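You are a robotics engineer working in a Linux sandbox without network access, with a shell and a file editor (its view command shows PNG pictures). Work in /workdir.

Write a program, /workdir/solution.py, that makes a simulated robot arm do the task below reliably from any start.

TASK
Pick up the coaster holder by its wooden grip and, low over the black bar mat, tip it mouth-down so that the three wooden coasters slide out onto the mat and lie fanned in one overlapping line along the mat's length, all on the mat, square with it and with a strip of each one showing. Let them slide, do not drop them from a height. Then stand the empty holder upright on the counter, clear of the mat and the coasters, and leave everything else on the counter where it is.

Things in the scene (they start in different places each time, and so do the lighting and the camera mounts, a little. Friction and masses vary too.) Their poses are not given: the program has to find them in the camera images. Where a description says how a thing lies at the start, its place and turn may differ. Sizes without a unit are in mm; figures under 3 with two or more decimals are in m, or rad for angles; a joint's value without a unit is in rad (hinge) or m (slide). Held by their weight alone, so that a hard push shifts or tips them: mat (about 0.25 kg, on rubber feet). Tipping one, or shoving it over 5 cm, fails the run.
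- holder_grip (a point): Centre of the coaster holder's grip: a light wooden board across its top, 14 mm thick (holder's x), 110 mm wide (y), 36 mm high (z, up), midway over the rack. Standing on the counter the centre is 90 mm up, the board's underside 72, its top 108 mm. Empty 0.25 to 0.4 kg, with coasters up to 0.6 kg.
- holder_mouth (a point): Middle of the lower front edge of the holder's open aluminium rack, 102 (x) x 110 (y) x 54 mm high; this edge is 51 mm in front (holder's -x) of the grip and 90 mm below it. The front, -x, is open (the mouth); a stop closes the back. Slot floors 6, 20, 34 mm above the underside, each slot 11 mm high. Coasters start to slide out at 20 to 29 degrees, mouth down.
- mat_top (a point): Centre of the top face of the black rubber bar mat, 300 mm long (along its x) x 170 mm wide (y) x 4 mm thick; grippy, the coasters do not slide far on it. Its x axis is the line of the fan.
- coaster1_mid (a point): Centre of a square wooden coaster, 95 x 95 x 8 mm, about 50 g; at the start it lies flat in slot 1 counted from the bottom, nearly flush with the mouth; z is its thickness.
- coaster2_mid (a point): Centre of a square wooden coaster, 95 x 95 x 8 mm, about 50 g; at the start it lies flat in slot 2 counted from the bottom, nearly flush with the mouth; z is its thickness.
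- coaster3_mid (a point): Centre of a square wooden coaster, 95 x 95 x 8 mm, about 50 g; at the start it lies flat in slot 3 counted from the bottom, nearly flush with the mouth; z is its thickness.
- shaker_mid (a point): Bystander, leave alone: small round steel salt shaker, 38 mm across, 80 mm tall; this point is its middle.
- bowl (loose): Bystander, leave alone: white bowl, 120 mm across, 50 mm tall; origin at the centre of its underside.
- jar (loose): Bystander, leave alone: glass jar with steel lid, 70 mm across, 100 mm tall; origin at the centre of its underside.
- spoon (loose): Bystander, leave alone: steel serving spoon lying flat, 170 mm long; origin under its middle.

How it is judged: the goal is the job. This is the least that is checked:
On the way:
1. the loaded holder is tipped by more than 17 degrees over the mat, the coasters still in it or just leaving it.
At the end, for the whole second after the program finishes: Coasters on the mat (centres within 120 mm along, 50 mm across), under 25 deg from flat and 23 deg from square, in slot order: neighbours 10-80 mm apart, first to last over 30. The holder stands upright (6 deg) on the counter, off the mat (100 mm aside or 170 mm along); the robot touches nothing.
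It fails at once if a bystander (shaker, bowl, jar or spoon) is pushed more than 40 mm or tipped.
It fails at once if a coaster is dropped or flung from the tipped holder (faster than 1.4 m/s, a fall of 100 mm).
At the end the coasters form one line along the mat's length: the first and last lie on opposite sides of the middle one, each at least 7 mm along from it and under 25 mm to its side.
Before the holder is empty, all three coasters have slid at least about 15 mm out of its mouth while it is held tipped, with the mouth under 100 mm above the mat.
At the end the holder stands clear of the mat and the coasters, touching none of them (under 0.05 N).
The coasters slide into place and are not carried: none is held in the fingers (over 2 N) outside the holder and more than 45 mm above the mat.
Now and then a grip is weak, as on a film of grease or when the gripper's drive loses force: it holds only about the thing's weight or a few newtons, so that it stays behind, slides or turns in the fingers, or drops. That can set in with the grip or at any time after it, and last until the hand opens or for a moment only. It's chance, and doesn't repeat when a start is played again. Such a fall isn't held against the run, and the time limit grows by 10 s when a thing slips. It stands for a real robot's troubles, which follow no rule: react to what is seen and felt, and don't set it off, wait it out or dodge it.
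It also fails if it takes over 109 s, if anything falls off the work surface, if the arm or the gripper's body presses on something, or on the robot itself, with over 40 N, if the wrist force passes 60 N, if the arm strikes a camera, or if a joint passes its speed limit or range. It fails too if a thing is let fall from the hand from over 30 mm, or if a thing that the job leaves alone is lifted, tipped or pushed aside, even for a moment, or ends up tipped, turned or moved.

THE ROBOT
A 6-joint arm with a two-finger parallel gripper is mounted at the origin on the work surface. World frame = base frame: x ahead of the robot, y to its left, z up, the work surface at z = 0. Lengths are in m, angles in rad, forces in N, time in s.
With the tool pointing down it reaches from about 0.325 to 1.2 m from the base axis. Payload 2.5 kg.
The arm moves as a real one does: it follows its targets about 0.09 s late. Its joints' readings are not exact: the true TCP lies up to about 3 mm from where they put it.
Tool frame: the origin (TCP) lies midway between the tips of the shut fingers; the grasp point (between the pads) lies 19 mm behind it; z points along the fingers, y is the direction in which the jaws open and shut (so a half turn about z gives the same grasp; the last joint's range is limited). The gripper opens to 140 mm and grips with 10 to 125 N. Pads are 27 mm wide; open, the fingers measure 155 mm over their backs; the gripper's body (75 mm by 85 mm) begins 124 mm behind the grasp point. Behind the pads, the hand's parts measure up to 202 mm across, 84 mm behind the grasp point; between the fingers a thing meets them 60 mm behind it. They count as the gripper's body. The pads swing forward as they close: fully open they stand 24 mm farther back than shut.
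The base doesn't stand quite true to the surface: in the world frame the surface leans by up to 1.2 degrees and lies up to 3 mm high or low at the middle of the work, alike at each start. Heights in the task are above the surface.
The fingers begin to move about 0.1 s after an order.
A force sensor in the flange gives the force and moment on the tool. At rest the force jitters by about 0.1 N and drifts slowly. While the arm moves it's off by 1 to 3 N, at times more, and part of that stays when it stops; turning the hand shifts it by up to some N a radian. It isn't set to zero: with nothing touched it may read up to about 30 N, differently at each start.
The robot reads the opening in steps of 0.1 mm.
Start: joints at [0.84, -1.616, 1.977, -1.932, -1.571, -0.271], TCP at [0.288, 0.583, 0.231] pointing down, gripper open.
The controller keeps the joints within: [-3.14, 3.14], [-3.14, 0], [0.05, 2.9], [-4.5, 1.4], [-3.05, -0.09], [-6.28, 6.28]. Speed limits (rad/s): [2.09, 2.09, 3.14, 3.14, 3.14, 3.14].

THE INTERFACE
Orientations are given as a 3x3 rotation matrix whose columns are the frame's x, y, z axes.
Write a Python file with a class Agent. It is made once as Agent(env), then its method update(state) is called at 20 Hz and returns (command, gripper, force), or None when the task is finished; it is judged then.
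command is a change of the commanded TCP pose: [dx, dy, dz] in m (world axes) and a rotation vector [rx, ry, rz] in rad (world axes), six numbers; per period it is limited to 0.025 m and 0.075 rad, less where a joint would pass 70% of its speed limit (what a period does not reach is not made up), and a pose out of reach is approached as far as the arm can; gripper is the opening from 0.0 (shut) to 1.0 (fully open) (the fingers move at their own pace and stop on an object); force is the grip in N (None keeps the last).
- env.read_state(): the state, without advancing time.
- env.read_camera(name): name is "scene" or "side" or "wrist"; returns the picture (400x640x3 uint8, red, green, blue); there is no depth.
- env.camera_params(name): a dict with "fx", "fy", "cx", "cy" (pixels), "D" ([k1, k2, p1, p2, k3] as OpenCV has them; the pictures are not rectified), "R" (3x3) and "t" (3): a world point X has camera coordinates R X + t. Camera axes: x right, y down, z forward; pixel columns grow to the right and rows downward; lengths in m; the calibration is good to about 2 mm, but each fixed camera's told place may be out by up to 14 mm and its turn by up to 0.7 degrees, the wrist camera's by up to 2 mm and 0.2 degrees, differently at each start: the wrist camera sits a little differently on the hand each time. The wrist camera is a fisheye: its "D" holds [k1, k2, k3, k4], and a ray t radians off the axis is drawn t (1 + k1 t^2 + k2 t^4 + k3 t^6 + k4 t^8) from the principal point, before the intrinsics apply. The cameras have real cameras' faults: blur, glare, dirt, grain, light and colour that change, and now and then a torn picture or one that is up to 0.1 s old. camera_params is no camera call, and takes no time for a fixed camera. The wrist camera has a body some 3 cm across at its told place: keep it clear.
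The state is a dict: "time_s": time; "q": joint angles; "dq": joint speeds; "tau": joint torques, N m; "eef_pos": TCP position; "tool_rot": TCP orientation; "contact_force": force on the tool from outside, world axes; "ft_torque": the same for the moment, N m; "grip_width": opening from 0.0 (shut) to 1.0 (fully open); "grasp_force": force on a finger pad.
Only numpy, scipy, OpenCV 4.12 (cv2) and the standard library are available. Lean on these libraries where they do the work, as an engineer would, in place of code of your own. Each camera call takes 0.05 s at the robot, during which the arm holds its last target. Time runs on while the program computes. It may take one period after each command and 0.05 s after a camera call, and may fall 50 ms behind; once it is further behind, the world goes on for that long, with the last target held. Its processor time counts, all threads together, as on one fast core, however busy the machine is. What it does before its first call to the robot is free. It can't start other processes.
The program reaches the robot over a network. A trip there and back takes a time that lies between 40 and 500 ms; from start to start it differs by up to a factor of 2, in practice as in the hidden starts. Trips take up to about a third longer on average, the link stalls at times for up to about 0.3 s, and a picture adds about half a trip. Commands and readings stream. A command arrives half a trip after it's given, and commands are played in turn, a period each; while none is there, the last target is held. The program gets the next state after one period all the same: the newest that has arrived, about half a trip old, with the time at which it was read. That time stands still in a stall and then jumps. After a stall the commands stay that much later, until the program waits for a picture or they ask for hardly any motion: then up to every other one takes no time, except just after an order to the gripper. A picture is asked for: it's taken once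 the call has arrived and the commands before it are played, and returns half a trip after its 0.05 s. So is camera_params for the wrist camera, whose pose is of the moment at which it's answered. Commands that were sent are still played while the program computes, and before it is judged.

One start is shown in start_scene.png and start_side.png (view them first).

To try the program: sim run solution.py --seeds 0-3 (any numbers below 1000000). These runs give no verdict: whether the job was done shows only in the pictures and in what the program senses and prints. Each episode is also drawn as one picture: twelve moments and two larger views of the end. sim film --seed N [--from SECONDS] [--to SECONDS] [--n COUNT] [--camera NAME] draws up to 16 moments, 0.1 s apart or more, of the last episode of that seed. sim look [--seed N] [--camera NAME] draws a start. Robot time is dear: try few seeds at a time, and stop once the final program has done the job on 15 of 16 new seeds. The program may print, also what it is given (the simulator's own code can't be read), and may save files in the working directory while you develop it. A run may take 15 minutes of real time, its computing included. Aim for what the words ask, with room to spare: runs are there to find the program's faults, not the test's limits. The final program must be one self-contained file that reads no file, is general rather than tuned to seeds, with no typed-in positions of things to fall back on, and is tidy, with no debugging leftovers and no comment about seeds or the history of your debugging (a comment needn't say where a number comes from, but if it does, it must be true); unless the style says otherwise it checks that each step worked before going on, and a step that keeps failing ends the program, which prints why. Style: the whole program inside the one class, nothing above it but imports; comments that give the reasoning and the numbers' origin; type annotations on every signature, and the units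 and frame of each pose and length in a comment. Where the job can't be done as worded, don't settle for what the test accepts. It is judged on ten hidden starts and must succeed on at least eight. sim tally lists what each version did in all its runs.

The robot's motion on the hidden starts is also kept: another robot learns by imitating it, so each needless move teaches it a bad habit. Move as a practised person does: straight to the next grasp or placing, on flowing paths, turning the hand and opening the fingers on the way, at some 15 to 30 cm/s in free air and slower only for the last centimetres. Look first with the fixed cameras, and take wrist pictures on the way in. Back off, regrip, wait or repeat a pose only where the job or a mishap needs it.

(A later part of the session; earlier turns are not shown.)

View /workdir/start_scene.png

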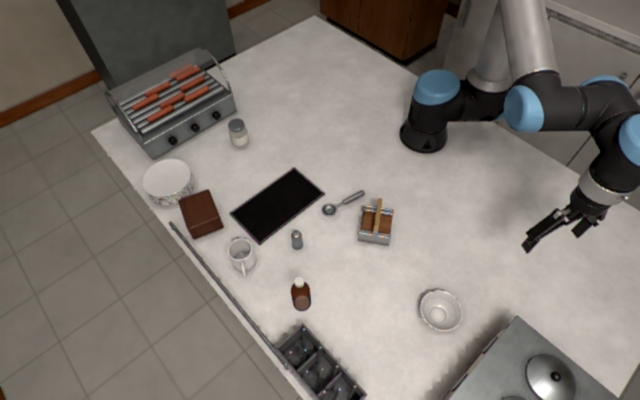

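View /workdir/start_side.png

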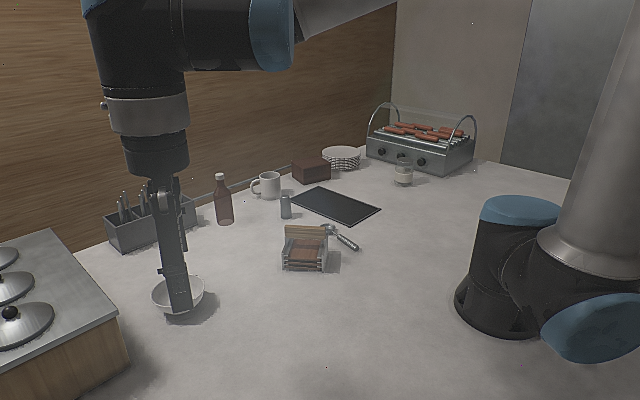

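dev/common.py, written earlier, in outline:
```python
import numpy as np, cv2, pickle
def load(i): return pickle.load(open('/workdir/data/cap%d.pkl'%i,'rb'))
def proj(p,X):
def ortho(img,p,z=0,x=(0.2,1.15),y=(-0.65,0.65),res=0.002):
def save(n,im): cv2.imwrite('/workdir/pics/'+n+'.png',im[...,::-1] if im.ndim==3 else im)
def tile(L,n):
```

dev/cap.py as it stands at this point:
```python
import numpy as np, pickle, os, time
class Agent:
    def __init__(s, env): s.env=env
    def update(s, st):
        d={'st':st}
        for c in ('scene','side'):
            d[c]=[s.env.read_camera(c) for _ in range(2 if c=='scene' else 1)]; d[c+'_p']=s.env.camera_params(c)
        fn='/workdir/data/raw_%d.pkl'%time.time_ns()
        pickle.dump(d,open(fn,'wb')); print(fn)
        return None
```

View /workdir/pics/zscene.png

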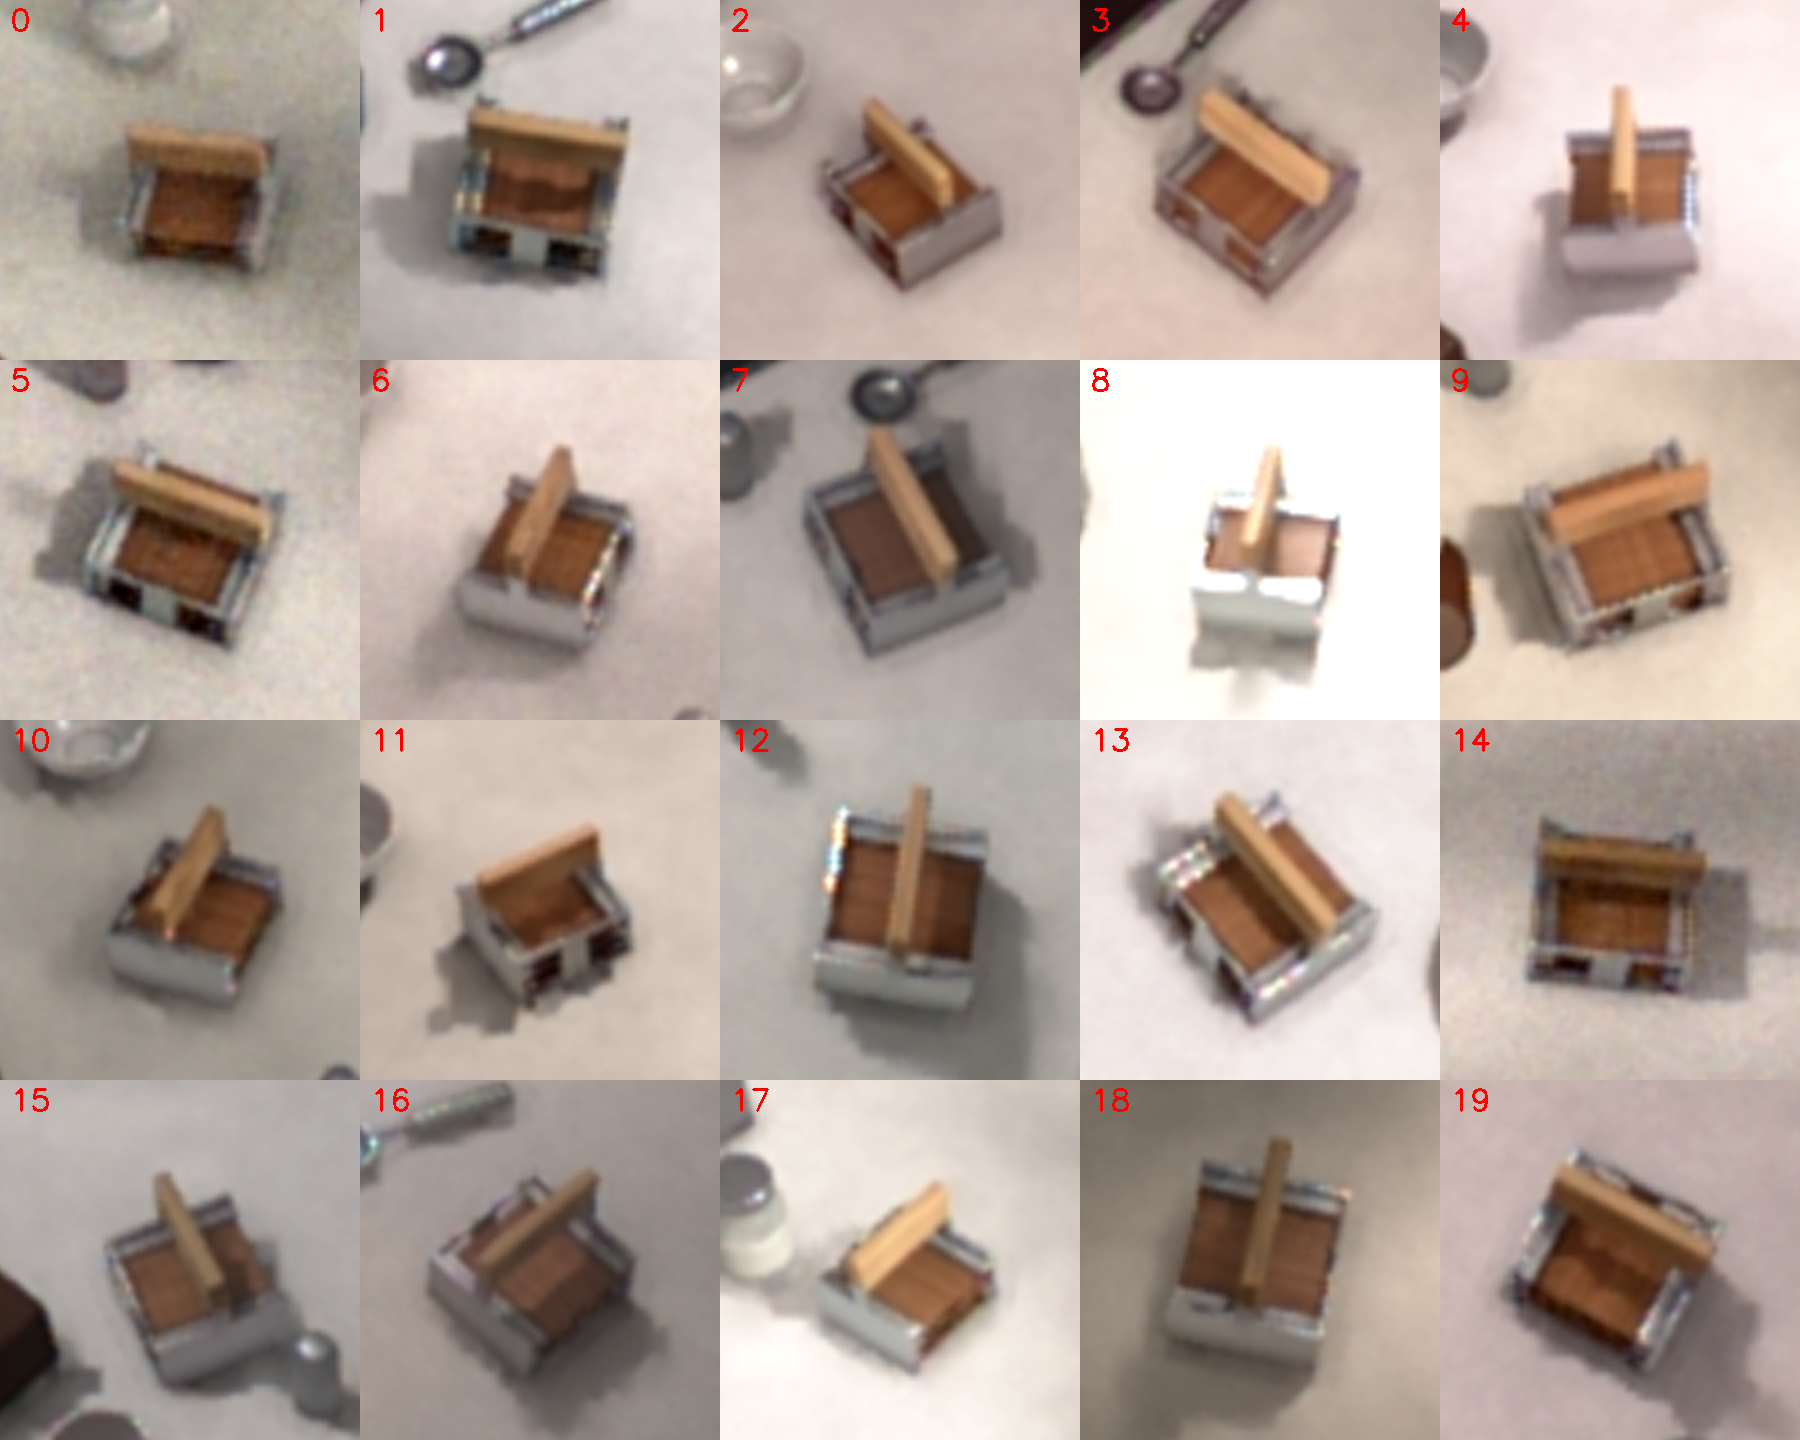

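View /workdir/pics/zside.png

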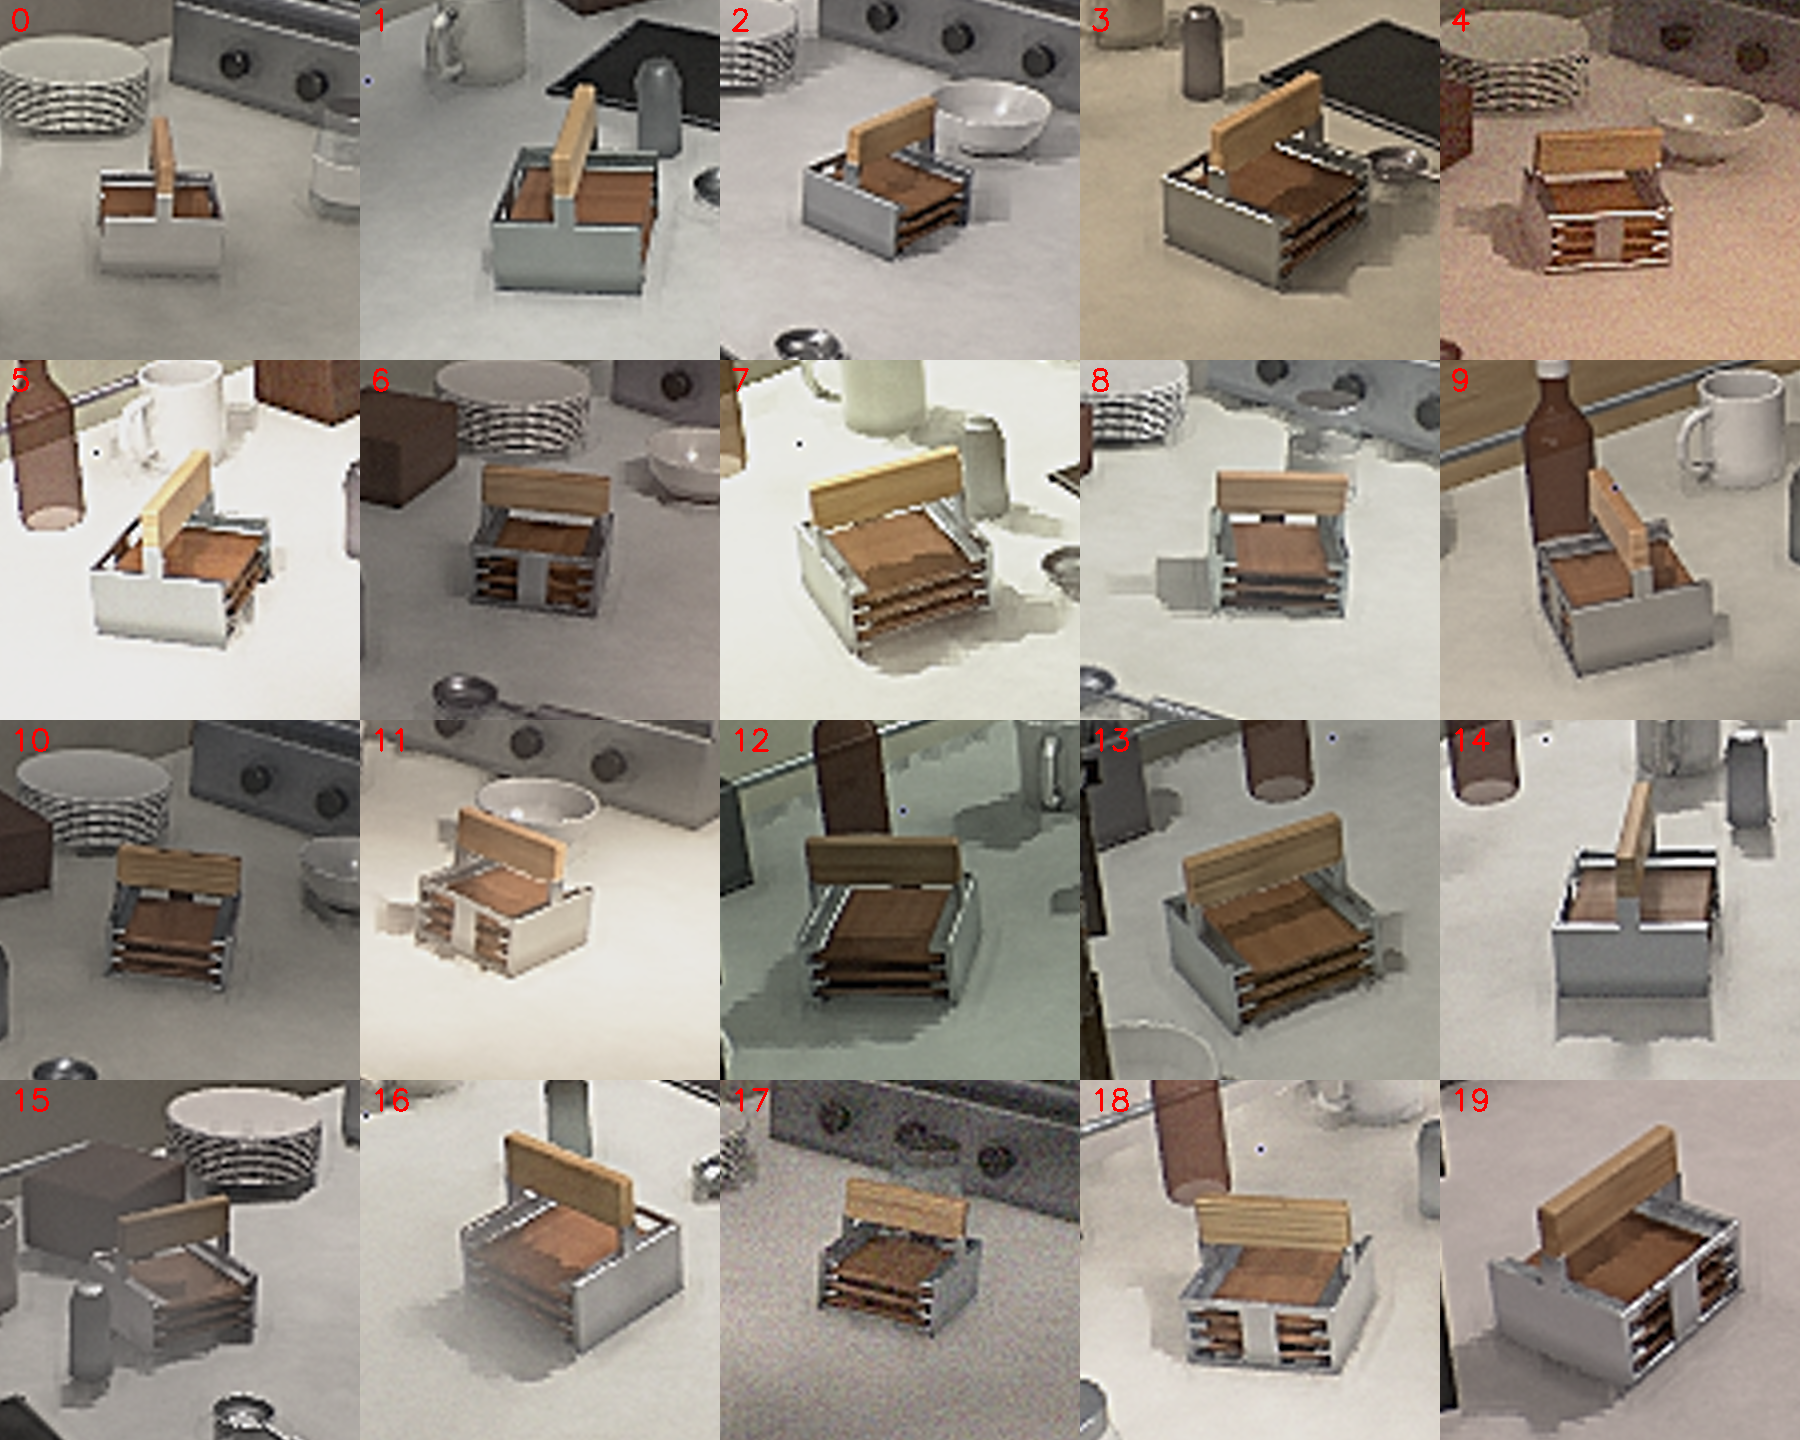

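```bash
cd /workdir/dev; cat > coarse.py <<'E'
from common import *
import time
from scipy.spatial.transform import Rotation as Rot
def pose(x,y,z,yaw):
    T=np.eye(4);T[:3,:3]=Rot.from_euler('z',yaw).as_matrix();T[:3,3]=x,y,z;return T
# lo, hi, label
BOX=[((-51,-55,0),(51,-52,54),0),((-51,52,0),(51,55,54),0),((-7,-55,54),(7,-52,72),0),((-7,52,54),(7,55,72),0),
((47,-52,50),(51,52,54),0),((48,-10,0),(51,10,50),0),((-51,-52,45),(51,-41,48),0),((-51,41,45),(51,52,48),0),
((-49,-47.5,6),(46,47.5,42),1),((-7,-55,72),(7,55,108),2)]
LO=np.array([b[0] for b in BOX])/1e3;HI=np.array([b[1] for b in BOX])/1e3;LAB=np.array([b[2] for b in BOX])
def view(img,p):
    K=np.array([[p['fx'],0,p['cx']],[0,p['fy'],p['cy']],[0,0,1]])
    if len(p['D'])==4: m=cv2.fisheye.initUndistortRectifyMap(K,p['D'],np.eye(3),K,(640,400),cv2.CV_32FC1)
    else: m=cv2.initUndistortRectifyMap(K,p['D'],np.eye(3),K,(640,400),cv2.CV_32FC1)
    im=cv2.remap(img,*m,cv2.INTER_LINEAR,borderMode=cv2.BORDER_REPLICATE).astype(np.float32)
    v=dict(img=im,K=K,R=p['R'],t=p['t'],eye=-p['R'].T@p['t'])
    X,Y=np.meshgrid(np.arange(.3,.85,.02),np.arange(-.5,.5,.02));uv=pj(v,np.stack([X,Y,0*X],-1).reshape(-1,3)).astype(int)
    ok=(uv>=0).all(1)&(uv<[640,400]).all(1); white=np.median(im[uv[ok,1],uv[ok,0]],0)
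    b=cv2.GaussianBlur(im,(0,0),.8)/white; lum=b.mean(2)
    w=np.clip(((b[...,0]-b[...,2])/(lum+.1)-.12)/.35,0,1)
    v['f']=np.dstack([w,1.5*w*np.minimum(lum,1)]).astype(np.float32); v['lum']=lum
    return v
def pj(v,X):
    c=(X@v['R'].T+v['t'])@v['K'].T; return c[...,:2]/c[...,2:]
def cast(o,d):
    with np.errstate(divide='ignore',invalid='ignore'):
        inv=(1/d).astype(np.float32)
    near=None
    for k in range(3):
        a=(LO[:,k,None]-o[k]).astype(np.float32)*inv[:,k]; b=(HI[:,k,None]-o[k]).astype(np.float32)*inv[:,k]
        n,f=np.minimum(a,b),np.maximum(a,b)
        near,far=(n,f) if near is None else (np.maximum(near,n),np.minimum(far,f))
    return np.where(near<far,near,np.inf)
VAL=np.array([[0,0],[1,.65],[1,1.05],[0,0]],np.float32)
def render(v,T,c,h):
    U,V=np.meshgrid(np.arange(-h,h+1)+c[0],np.arange(-h,h+1)+c[1])
    d=np.stack([U,V,np.ones_like(U)],-1).reshape(-1,3)@(np.linalg.inv(v['K']).T@v['R']@T[:3,:3])
    D=cast((v['eye']-T[:3,3])@T[:3,:3],d)
    lab=np.where(np.isfinite(D.min(0)),LAB[D.argmin(0)],3).reshape(U.shape)
    return cv2.GaussianBlur(VAL[lab],(0,0),.8)
def back(v,uv,z):
    d=np.array([*uv,1])@np.linalg.inv(v['K']).T@v['R']; return v['eye']+d*(z-v['eye'][2])/d[2]
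def match(v,xy,rad,yaws):
    C=np.array([*xy,.055]); c=pj(v,C).round().astype(int); s=v['K'][0,0]/(v['R'][2]@C+v['t'][2]); h=int(.09*s); r=int(rad*s)
    roi=cv2.getRectSubPix(np.dstack([v['f'],v['f'][...,0]*0]),(2*(h+r)+1,)*2,tuple(map(float,c)))[...,:2].copy()
    out=[]
    for y in yaws:
        m=cv2.matchTemplate(roi,render(v,pose(*xy,0,y),c,h),cv2.TM_CCOEFF_NORMED); _,sc,_,l=cv2.minMaxLoc(m)
        out.append((sc,*back(v,pj(v,C)+np.array(l)-r,.055)[:2],y))
    return np.array(out)
def find(vs,vd):
    X,Y=np.meshgrid(np.arange(.25,1,.01),np.arange(-.6,.6,.01),indexing='ij');uv=pj(vs,np.stack([X,Y,0*X+.055],-1)).astype(np.float32)
    m=cv2.GaussianBlur(cv2.remap(cv2.blur(vs['f'][...,1],(3,3)),uv[...,0],uv[...,1],1),(0,0),3)
    pk=np.argwhere((m==cv2.dilate(m,np.ones((9,9))))&(m>.15)); pk=sorted(pk,key=lambda p:-m[tuple(p)])[:4]
    res=[]
    ys=np.radians(np.arange(0,360,10))
    for p in pk:
        xy=(X[tuple(p)],Y[tuple(p)]);a=match(vs,xy,.035,ys); b=match(vd,a[a[:,0].argmax(),1:3],.05,ys)
        s=a[:,0]+b[:,0];k=s.argmax();res.append((s[k],a[k],b[k],s[k]-s[np.arange(k+16,k+21)%36].max(),m[tuple(p)]))
    return sorted(res,key=lambda r:-r[0])
if __name__=='__main__':
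  np.set_printoptions(precision=3,suppress=True);L=[]
  for i in range(20):
    d=load(i);t=time.time();vs=view(d['scene'][0],d['scene_p']);vd=view(d['side'][0],d['side_p']);r=find(vs,vd)
    print(i,np.array(H0[i]),r[0][1],r[0][2][:3],round(np.degrees(r[0][1][3])),'flip %.3f'%r[0][3],np.array([x[0] for x in r]),np.array([x[4] for x in r]),'%.2f'%(time.time()-t))
E
python3 coarse.py
```

```text
0 [ 0.575 -0.268] [ 0.936  0.563 -0.254  3.84 ] [ 0.871  0.563 -0.226] 220 flip 0.044 [1.807 1.276] [0.458 0.459] 0.19
1 [0.55 0.15] [0.885 0.545 0.145 0.698] [0.931 0.518 0.144] 40 flip 0.090 [1.816 1.434] [0.473 0.295] 0.20
2 [ 0.512 -0.258] [ 0.946  0.512 -0.247  0.   ] [ 0.911  0.532 -0.264] 0 flip 0.057 [1.857 1.305 0.572 0.539] [0.482 0.334 0.284 0.283] 0.38
3 [0.507 0.125] [0.953 0.505 0.121 0.175] [0.904 0.513 0.111] 10 flip 0.059 [1.856 1.313 1.192 0.871] [0.666 0.448 0.313 0.196] 0.41
4 [ 0.562 -0.243] [ 0.911  0.56  -0.236  2.443] [ 0.872  0.557 -0.204] 140 flip 0.085 [1.783 1.416] [0.571 0.427] 0.18
5 [0.649 0.145] [0.904 0.642 0.143 0.524] [0.817 0.639 0.149] 30 flip 0.087 [1.72 1.28] [0.458 0.303] 0.20
6 [ 0.612 -0.201] [ 0.918  0.61  -0.194  2.094] [ 0.892  0.617 -0.213] 120 flip 0.121 [1.81  1.445] [0.482 0.345] 0.20
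7 [0.575 0.2  ] [0.873 0.568 0.198 5.934] [0.892 0.58  0.202] 340 flip 0.081 [1.766 1.338] [0.397 0.352] 0.23
8 [ 0.517 -0.27 ] [ 0.763  0.514 -0.268  5.411] [ 0.748  0.516 -0.296] 310 flip 0.043 [1.51  1.158] [0.302 0.344] 0.19
9 [0.682 0.22 ] [0.933 0.676 0.217 1.222] [0.699 0.646 0.246] 70 flip 0.097 [1.632 1.172 1.001] [0.667 0.342 0.18 ] 0.31
10 [ 0.607 -0.258] [ 0.945  0.6   -0.25   5.236] [ 0.888  0.599 -0.237] 300 flip 0.087 [1.833 1.435] [0.528 0.342] 0.19
11 [ 0.467 -0.308] [ 0.88   0.466 -0.305  1.396] [ 0.875  0.5   -0.307] 80 flip 0.129 [1.755 1.094] [0.447 0.321] 0.18
12 [0.675 0.257] [0.925 0.67  0.254 5.411] [0.802 0.668 0.269] 310 flip 0.066 [1.727] [0.463] 0.12
13 [0.62  0.305] [0.929 0.615 0.304 6.109] [0.903 0.602 0.306] 350 flip 0.103 [1.832 1.22 ] [0.501 0.368] 0.23
14 [0.57  0.217] [0.887 0.57  0.21  0.873] [0.825 0.571 0.199] 50 flip 0.055 [1.711 1.182 1.15 ] [0.403 0.357 0.205] 0.32
15 [ 0.657 -0.133] [ 0.888  0.655 -0.116  6.109] [ 0.533  0.65  -0.126] 350 flip 0.028 [1.421 0.993] [0.446 0.336] 0.21
16 [0.512 0.162] [0.842 0.513 0.162 1.571] [0.809 0.522 0.12 ] 90 flip 0.045 [1.651 1.31 ] [0.37  0.157] 0.23
17 [ 0.504 -0.358] [ 0.936  0.507 -0.345  4.887] [ 0.907  0.515 -0.377] 280 flip 0.122 [1.843 1.355] [0.583 0.424] 0.19
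18 [0.637 0.249] [0.886 0.632 0.244 2.094] [0.807 0.612 0.252] 120 flip 0.075 [1.694 1.408] [0.427 0.324] 0.21
19 [0.517 0.374] [0.9   0.51  0.366 3.491] [0.882 0.529 0.368] 200 flip 0.108 [1.782 1.281] [0.383 0.181] 0.24
```

```bash
cd /workdir; cat > dev/hover.py <<'E'
import numpy as np, pickle, time, cv2
from scipy.spatial.transform import Rotation as Rot
E
sed -n '/^def pose/,/^if __name__/p' dev/coarse.py | head -n -1 >> dev/hover.py; cat >> dev/hover.py <<'E'
class Agent:
    def __init__(s, env): s.env=env; s.g=s.run(); s.grip=1.0
    def update(s, st):
        s.st=st; return next(s.g,None)
    def go(s,p,yaw,T):
        n=int(T*20); a=np.array([*s.p,s.yaw]); d=np.array([*p,yaw])-a; u=np.linspace(0,1,n+1); u=u**3*(10-15*u+6*u*u)
        for k in np.diff(u):
            yield [*(d[:3]*k),0,0,d[3]*k],s.grip,60
            s.log.append((s.st['time_s'],*s.st['eef_pos']))
        s.p=np.array(p);s.yaw=yaw
        for _ in range(4): yield [0]*6,s.grip,60
    def run(s):
        e=s.env; s.log=[]; s.p=s.st['eef_pos']; s.yaw=np.arctan2(s.st['tool_rot'][1,0],s.st['tool_rot'][0,0])
        D={'w':[],'st':s.st,'wp0':e.camera_params('wrist')}
        vs,vd=[view(e.read_camera(c),e.camera_params(c)) for c in ('scene','side')]
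        a=find(vs,vd)[0][1]; D['a']=a
        yaw=s.yaw+(a[3]+np.pi/2-s.yaw+np.pi/2)%np.pi-np.pi/2; s.grip=.45
        for z,T in((.2,3),(.14,.8)):
            yield from s.go([a[1],a[2],z],yaw,T)
            D['w'].append((e.read_camera('wrist'),e.read_state(),e.camera_params('wrist'),e.read_state()))
            print(s.p,[(D['w'][-1][k]['time_s'],D['w'][-1][k]['eef_pos']) for k in(1,3)])
        fn='/workdir/data/raw_%d.pkl'%time.time_ns(); pickle.dump(D,open(fn,'wb')); print(fn)
E
cat > dev/ren.py <<'E'
import re,os,sys
t=open(sys.argv[1]).read()
for blk in re.split(r'(?m)^seed ',t)[1:]:
    s=re.match(r'\d+',blk).group(); f=re.search(r'/workdir/data/raw_\d+.pkl',blk)
    if f and os.path.exists(f.group()): os.rename(f.group(),'/workdir/data/%s%s.pkl'%(sys.argv[2],s))
E
sim run dev/hover.py --seeds 1-4 | tee dev/log; python3 dev/ren.py dev/log hov; cd dev; python3 - <<'E'
from common import *
L=[]
for i in range(1,5):
    D=pickle.load(open(f'../data/hov{i}.pkl','rb'))
    for w in D['w']:
        L.append(cv2.resize(w[0],None,fx=1.5,fy=1.5,interpolation=2))
    for p,st in [(D['wp0'],D['st'])]+[(w[2],w[3]) for w in D['w']]:
        print(i,(st['tool_rot'].T@(-p['R'].T@p['t']-st['eef_pos'])).round(4),(p['R']@st['tool_rot']).round(4).ravel())
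save('w',tile(L,2))
E
```

View /workdir/pics/w.png

```text
seed 1: ran (8.27 s, 0.2 s of it while the program computed)
  peaks (forces smoothed over 0.04 s; joint_speed as a share of its limit): {'wrist_N': 0.92, 'joint_speed': 0.42}
  printed:
    [0.54500704 0.14517082 0.2       ] [(4.8667, array([0.54500694, 0.14514919, 0.20001562])), (5.1167, array([0.54502253, 0.14514911, 0.20003054]))]
    [0.54500704 0.14517082 0.14      ] [(6.5833, array([0.5450223 , 0.14517115, 0.14001803])), (6.85, array([0.54501342, 0.14520047, 0.14003577]))]
    /workdir/data/raw_1799221832967972824.pkl
seed 2: ran (8.02 s, 0.41 s of it while the program computed)
  peaks (forces smoothed over 0.04 s; joint_speed as a share of its limit): {'wrist_N': 0.92, 'joint_speed': 0.58}
  printed:
    [ 0.5102711  -0.24370373  0.2       ] [(4.8083, array([ 0.50702911, -0.23154733,  0.2005314 ])), (5.0167, array([ 0.50705398, -0.23153192,  0.20049827]))]
    [ 0.5102711  -0.24370373  0.14      ] [(6.4083, array([ 0.50704873, -0.23152671,  0.1404815 ])), (6.6167, array([ 0.50704328, -0.23154941,  0.14048317]))]
    /workdir/data/raw_1799221832680976521.pkl
seed 3: ran (7.83 s, 0.39 s of it while the program computed)
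  peaks (forces smoothed over 0.04 s; joint_speed as a share of its limit): {'wrist_N': 0.82, 'joint_speed': 0.33}
  printed:
    [0.50510137 0.12062268 0.2       ] [(4.7083, array([0.50511887, 0.12058595, 0.19999246])), (4.9, array([0.50512921, 0.12062955, 0.20002281]))]
    [0.50510137 0.12062268 0.14      ] [(6.2417, array([0.50510851, 0.12060252, 0.13999622])), (6.4333, array([0.50510176, 0.12060736, 0.13995431]))]
    /workdir/data/raw_1799221832695462550.pkl
seed 4: ran (7.52 s, 0.18 s of it while the program computed)
  peaks (forces smoothed over 0.04 s; joint_speed as a share of its limit): {'wrist_N': 0.93, 'joint_speed': 0.54}
  printed:
    [ 0.55976513 -0.23622346  0.2       ] [(4.5, array([ 0.55502396, -0.22186742,  0.2005731 ])), (4.6583, array([ 0.55501256, -0.22186415,  0.20053637]))]
    [ 0.55976513 -0.23622346  0.14      ] [(5.975, array([ 0.55506079, -0.22190593,  0.14058482])), (6.1417, array([ 0.55504435, -0.22186283,  0.14056748]))]
    /workdir/data/raw_1799221832116930395.pkl
seed 1 drawn, picture: /workdir/pics/film_26_1.png
seed 2 drawn, picture: /workdir/pics/film_26_2.png
seed 3 drawn, picture: /workdir/pics/film_26_3.png
seed 4 drawn, picture: /workdir/pics/film_26_4.png
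4 run
1 [ 0.0783  0.0035 -0.2241] [-2.000e-04  1.000e+00  5.000e-04 -9.713e-01 -1.000e-04 -2.378e-01
 -2.378e-01 -5.000e-04  9.713e-01]
1 [ 0.0783  0.0035 -0.2241] [-2.000e-04  1.000e+00  5.000e-04 -9.713e-01 -1.000e-04 -2.377e-01
 -2.377e-01 -6.000e-04  9.713e-01]
1 [ 0.0783  0.0035 -0.2241] [-3.000e-04  1.000e+00  6.000e-04 -9.713e-01 -1.000e-04 -2.378e-01
 -2.378e-01 -6.000e-04  9.713e-01]
2 [ 0.0783  0.0036 -0.2241] [-2.000e-04  1.000e+00  5.000e-04 -9.713e-01 -1.000e-04 -2.377e-01
 -2.377e-01 -6.000e-04  9.713e-01]
2 [ 0.0783  0.0035 -0.2241] [-3.000e-04  1.000e+00  6.000e-04 -9.713e-01 -1.000e-04 -2.378e-01
 -2.378e-01 -6.000e-04  9.713e-01]
2 [ 0.0783  0.0035 -0.2241] [-2.000e-04  1.000e+00  5.000e-04 -9.713e-01 -1.000e-04 -2.378e-01
 -2.378e-01 -6.000e-04  9.713e-01]
3 [ 0.0783  0.0036 -0.2241] [-2.000e-04  1.000e+00  5.000e-04 -9.713e-01 -1.000e-04 -2.378e-01
 -2.378e-01 -5.000e-04  9.713e-01]
3 [ 0.0783  0.0035 -0.2241] [-3.000e-04  1.000e+00  5.000e-04 -9.713e-01 -1.000e-04 -2.378e-01
 -2.378e-01 -6.000e-04  9.713e-01]
3 [ 0.0783  0.0035 -0.2242] [-2.000e-04  1.000e+00  5.000e-04 -9.713e-01 -1.000e-04 -2.378e-01
 -2.378e-01 -5.000e-04  9.713e-01]
4 [ 0.0783  0.0036 -0.2241] [-2.000e-04  1.000e+00  5.000e-04 -9.713e-01 -1.000e-04 -2.377e-01
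 -2.377e-01 -5.000e-04  9.713e-01]
4 [ 0.0783  0.0035 -0.2241] [-2.000e-04  1.000e+00  5.000e-04 -9.713e-01 -1.000e-04 -2.378e-01
 -2.378e-01 -5.000e-04  9.713e-01]
4 [ 0.0783  0.0035 -0.2241] [-2.000e-04  1.000e+00  5.000e-04 -9.713e-01 -1.000e-04 -2.378e-01
 -2.378e-01 -6.000e-04  9.713e-01]
```

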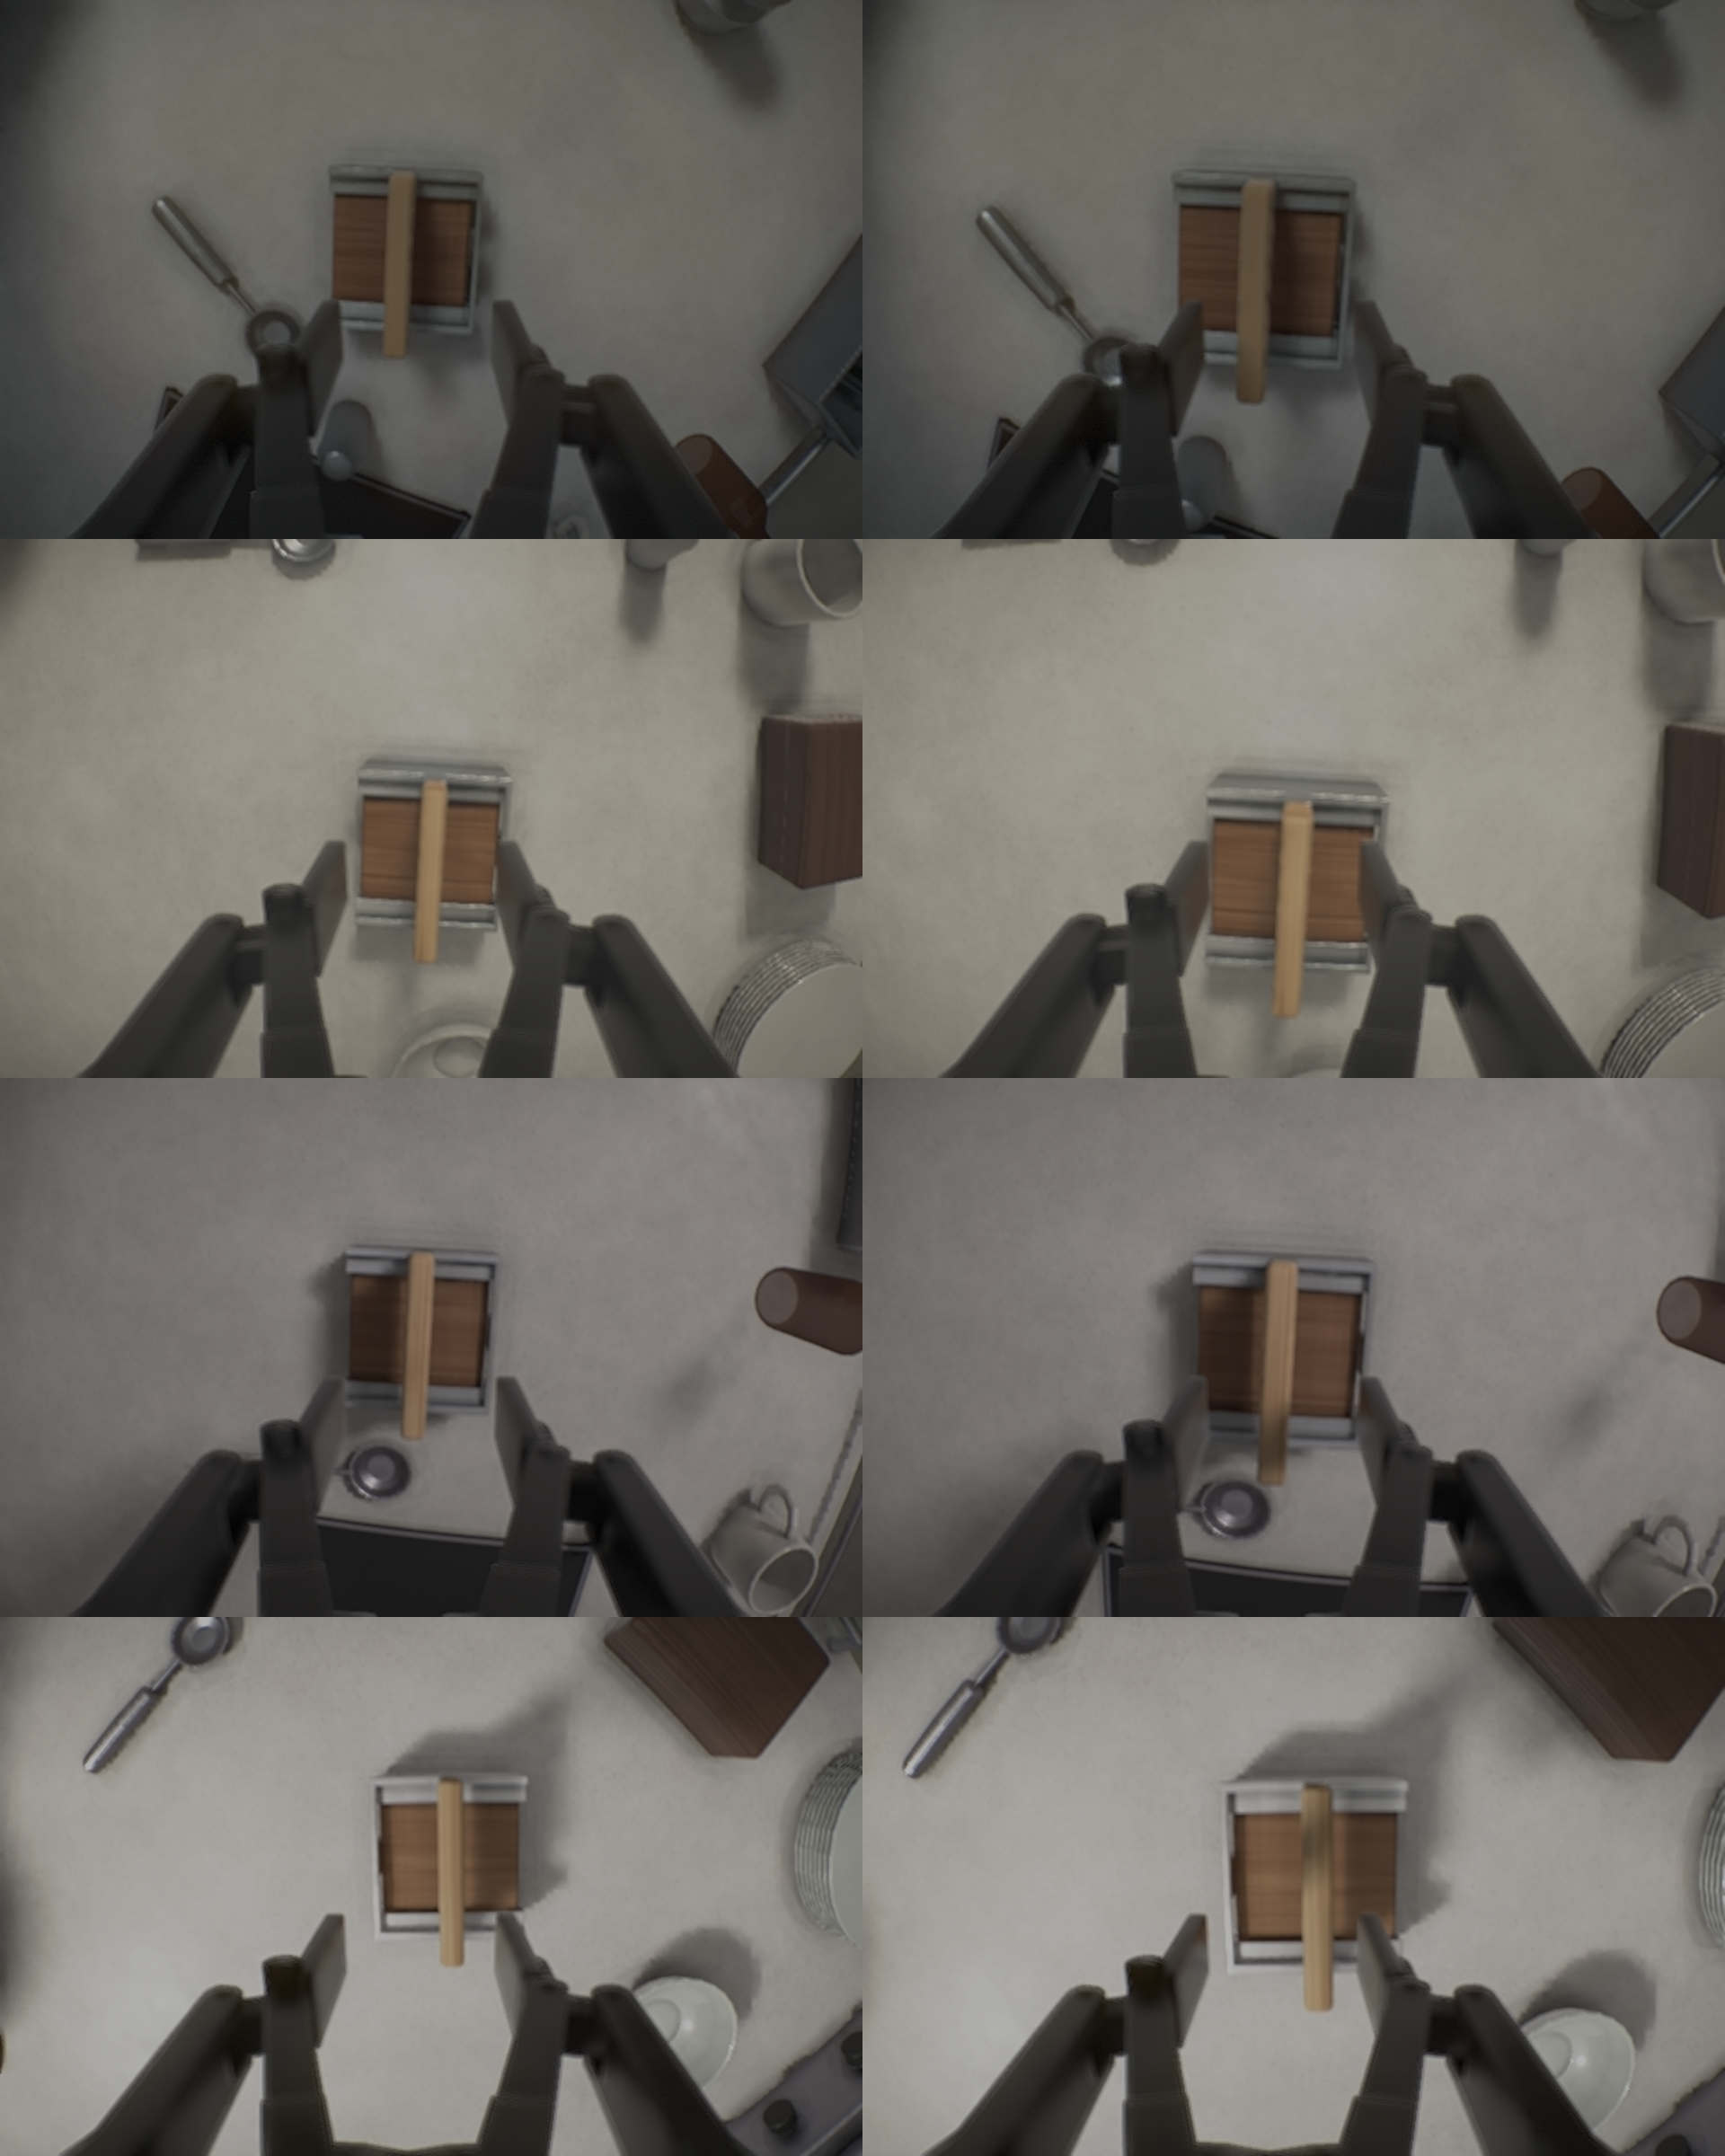

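```bash
cd /workdir/dev; cat > t1.py <<'E'
from coarse import *
import coarse
L=[]
for i in range(1,5):
    D=pickle.load(open(f'../data/hov{i}.pkl','rb'))
    w=D['w'][1]; v=view(w[0],w[2]); a=D['a']
    c=pj(v,np.array([a[1],a[2],.07])).round(); S=4;h=105
    M=np.array([[1/S,0,c[0]-h],[0,1/S,c[1]-h]])
    im=cv2.warpAffine(v['img'],M,(2*h*S,)*2,flags=cv2.INTER_CUBIC|cv2.WARP_INVERSE_MAP); im=np.clip(im*200/np.percentile(im,90),0,255).astype(np.uint8)
    L.append(im)
save('w',tile(L,2))
E
python3 t1.py
```

View /workdir/pics/w.png

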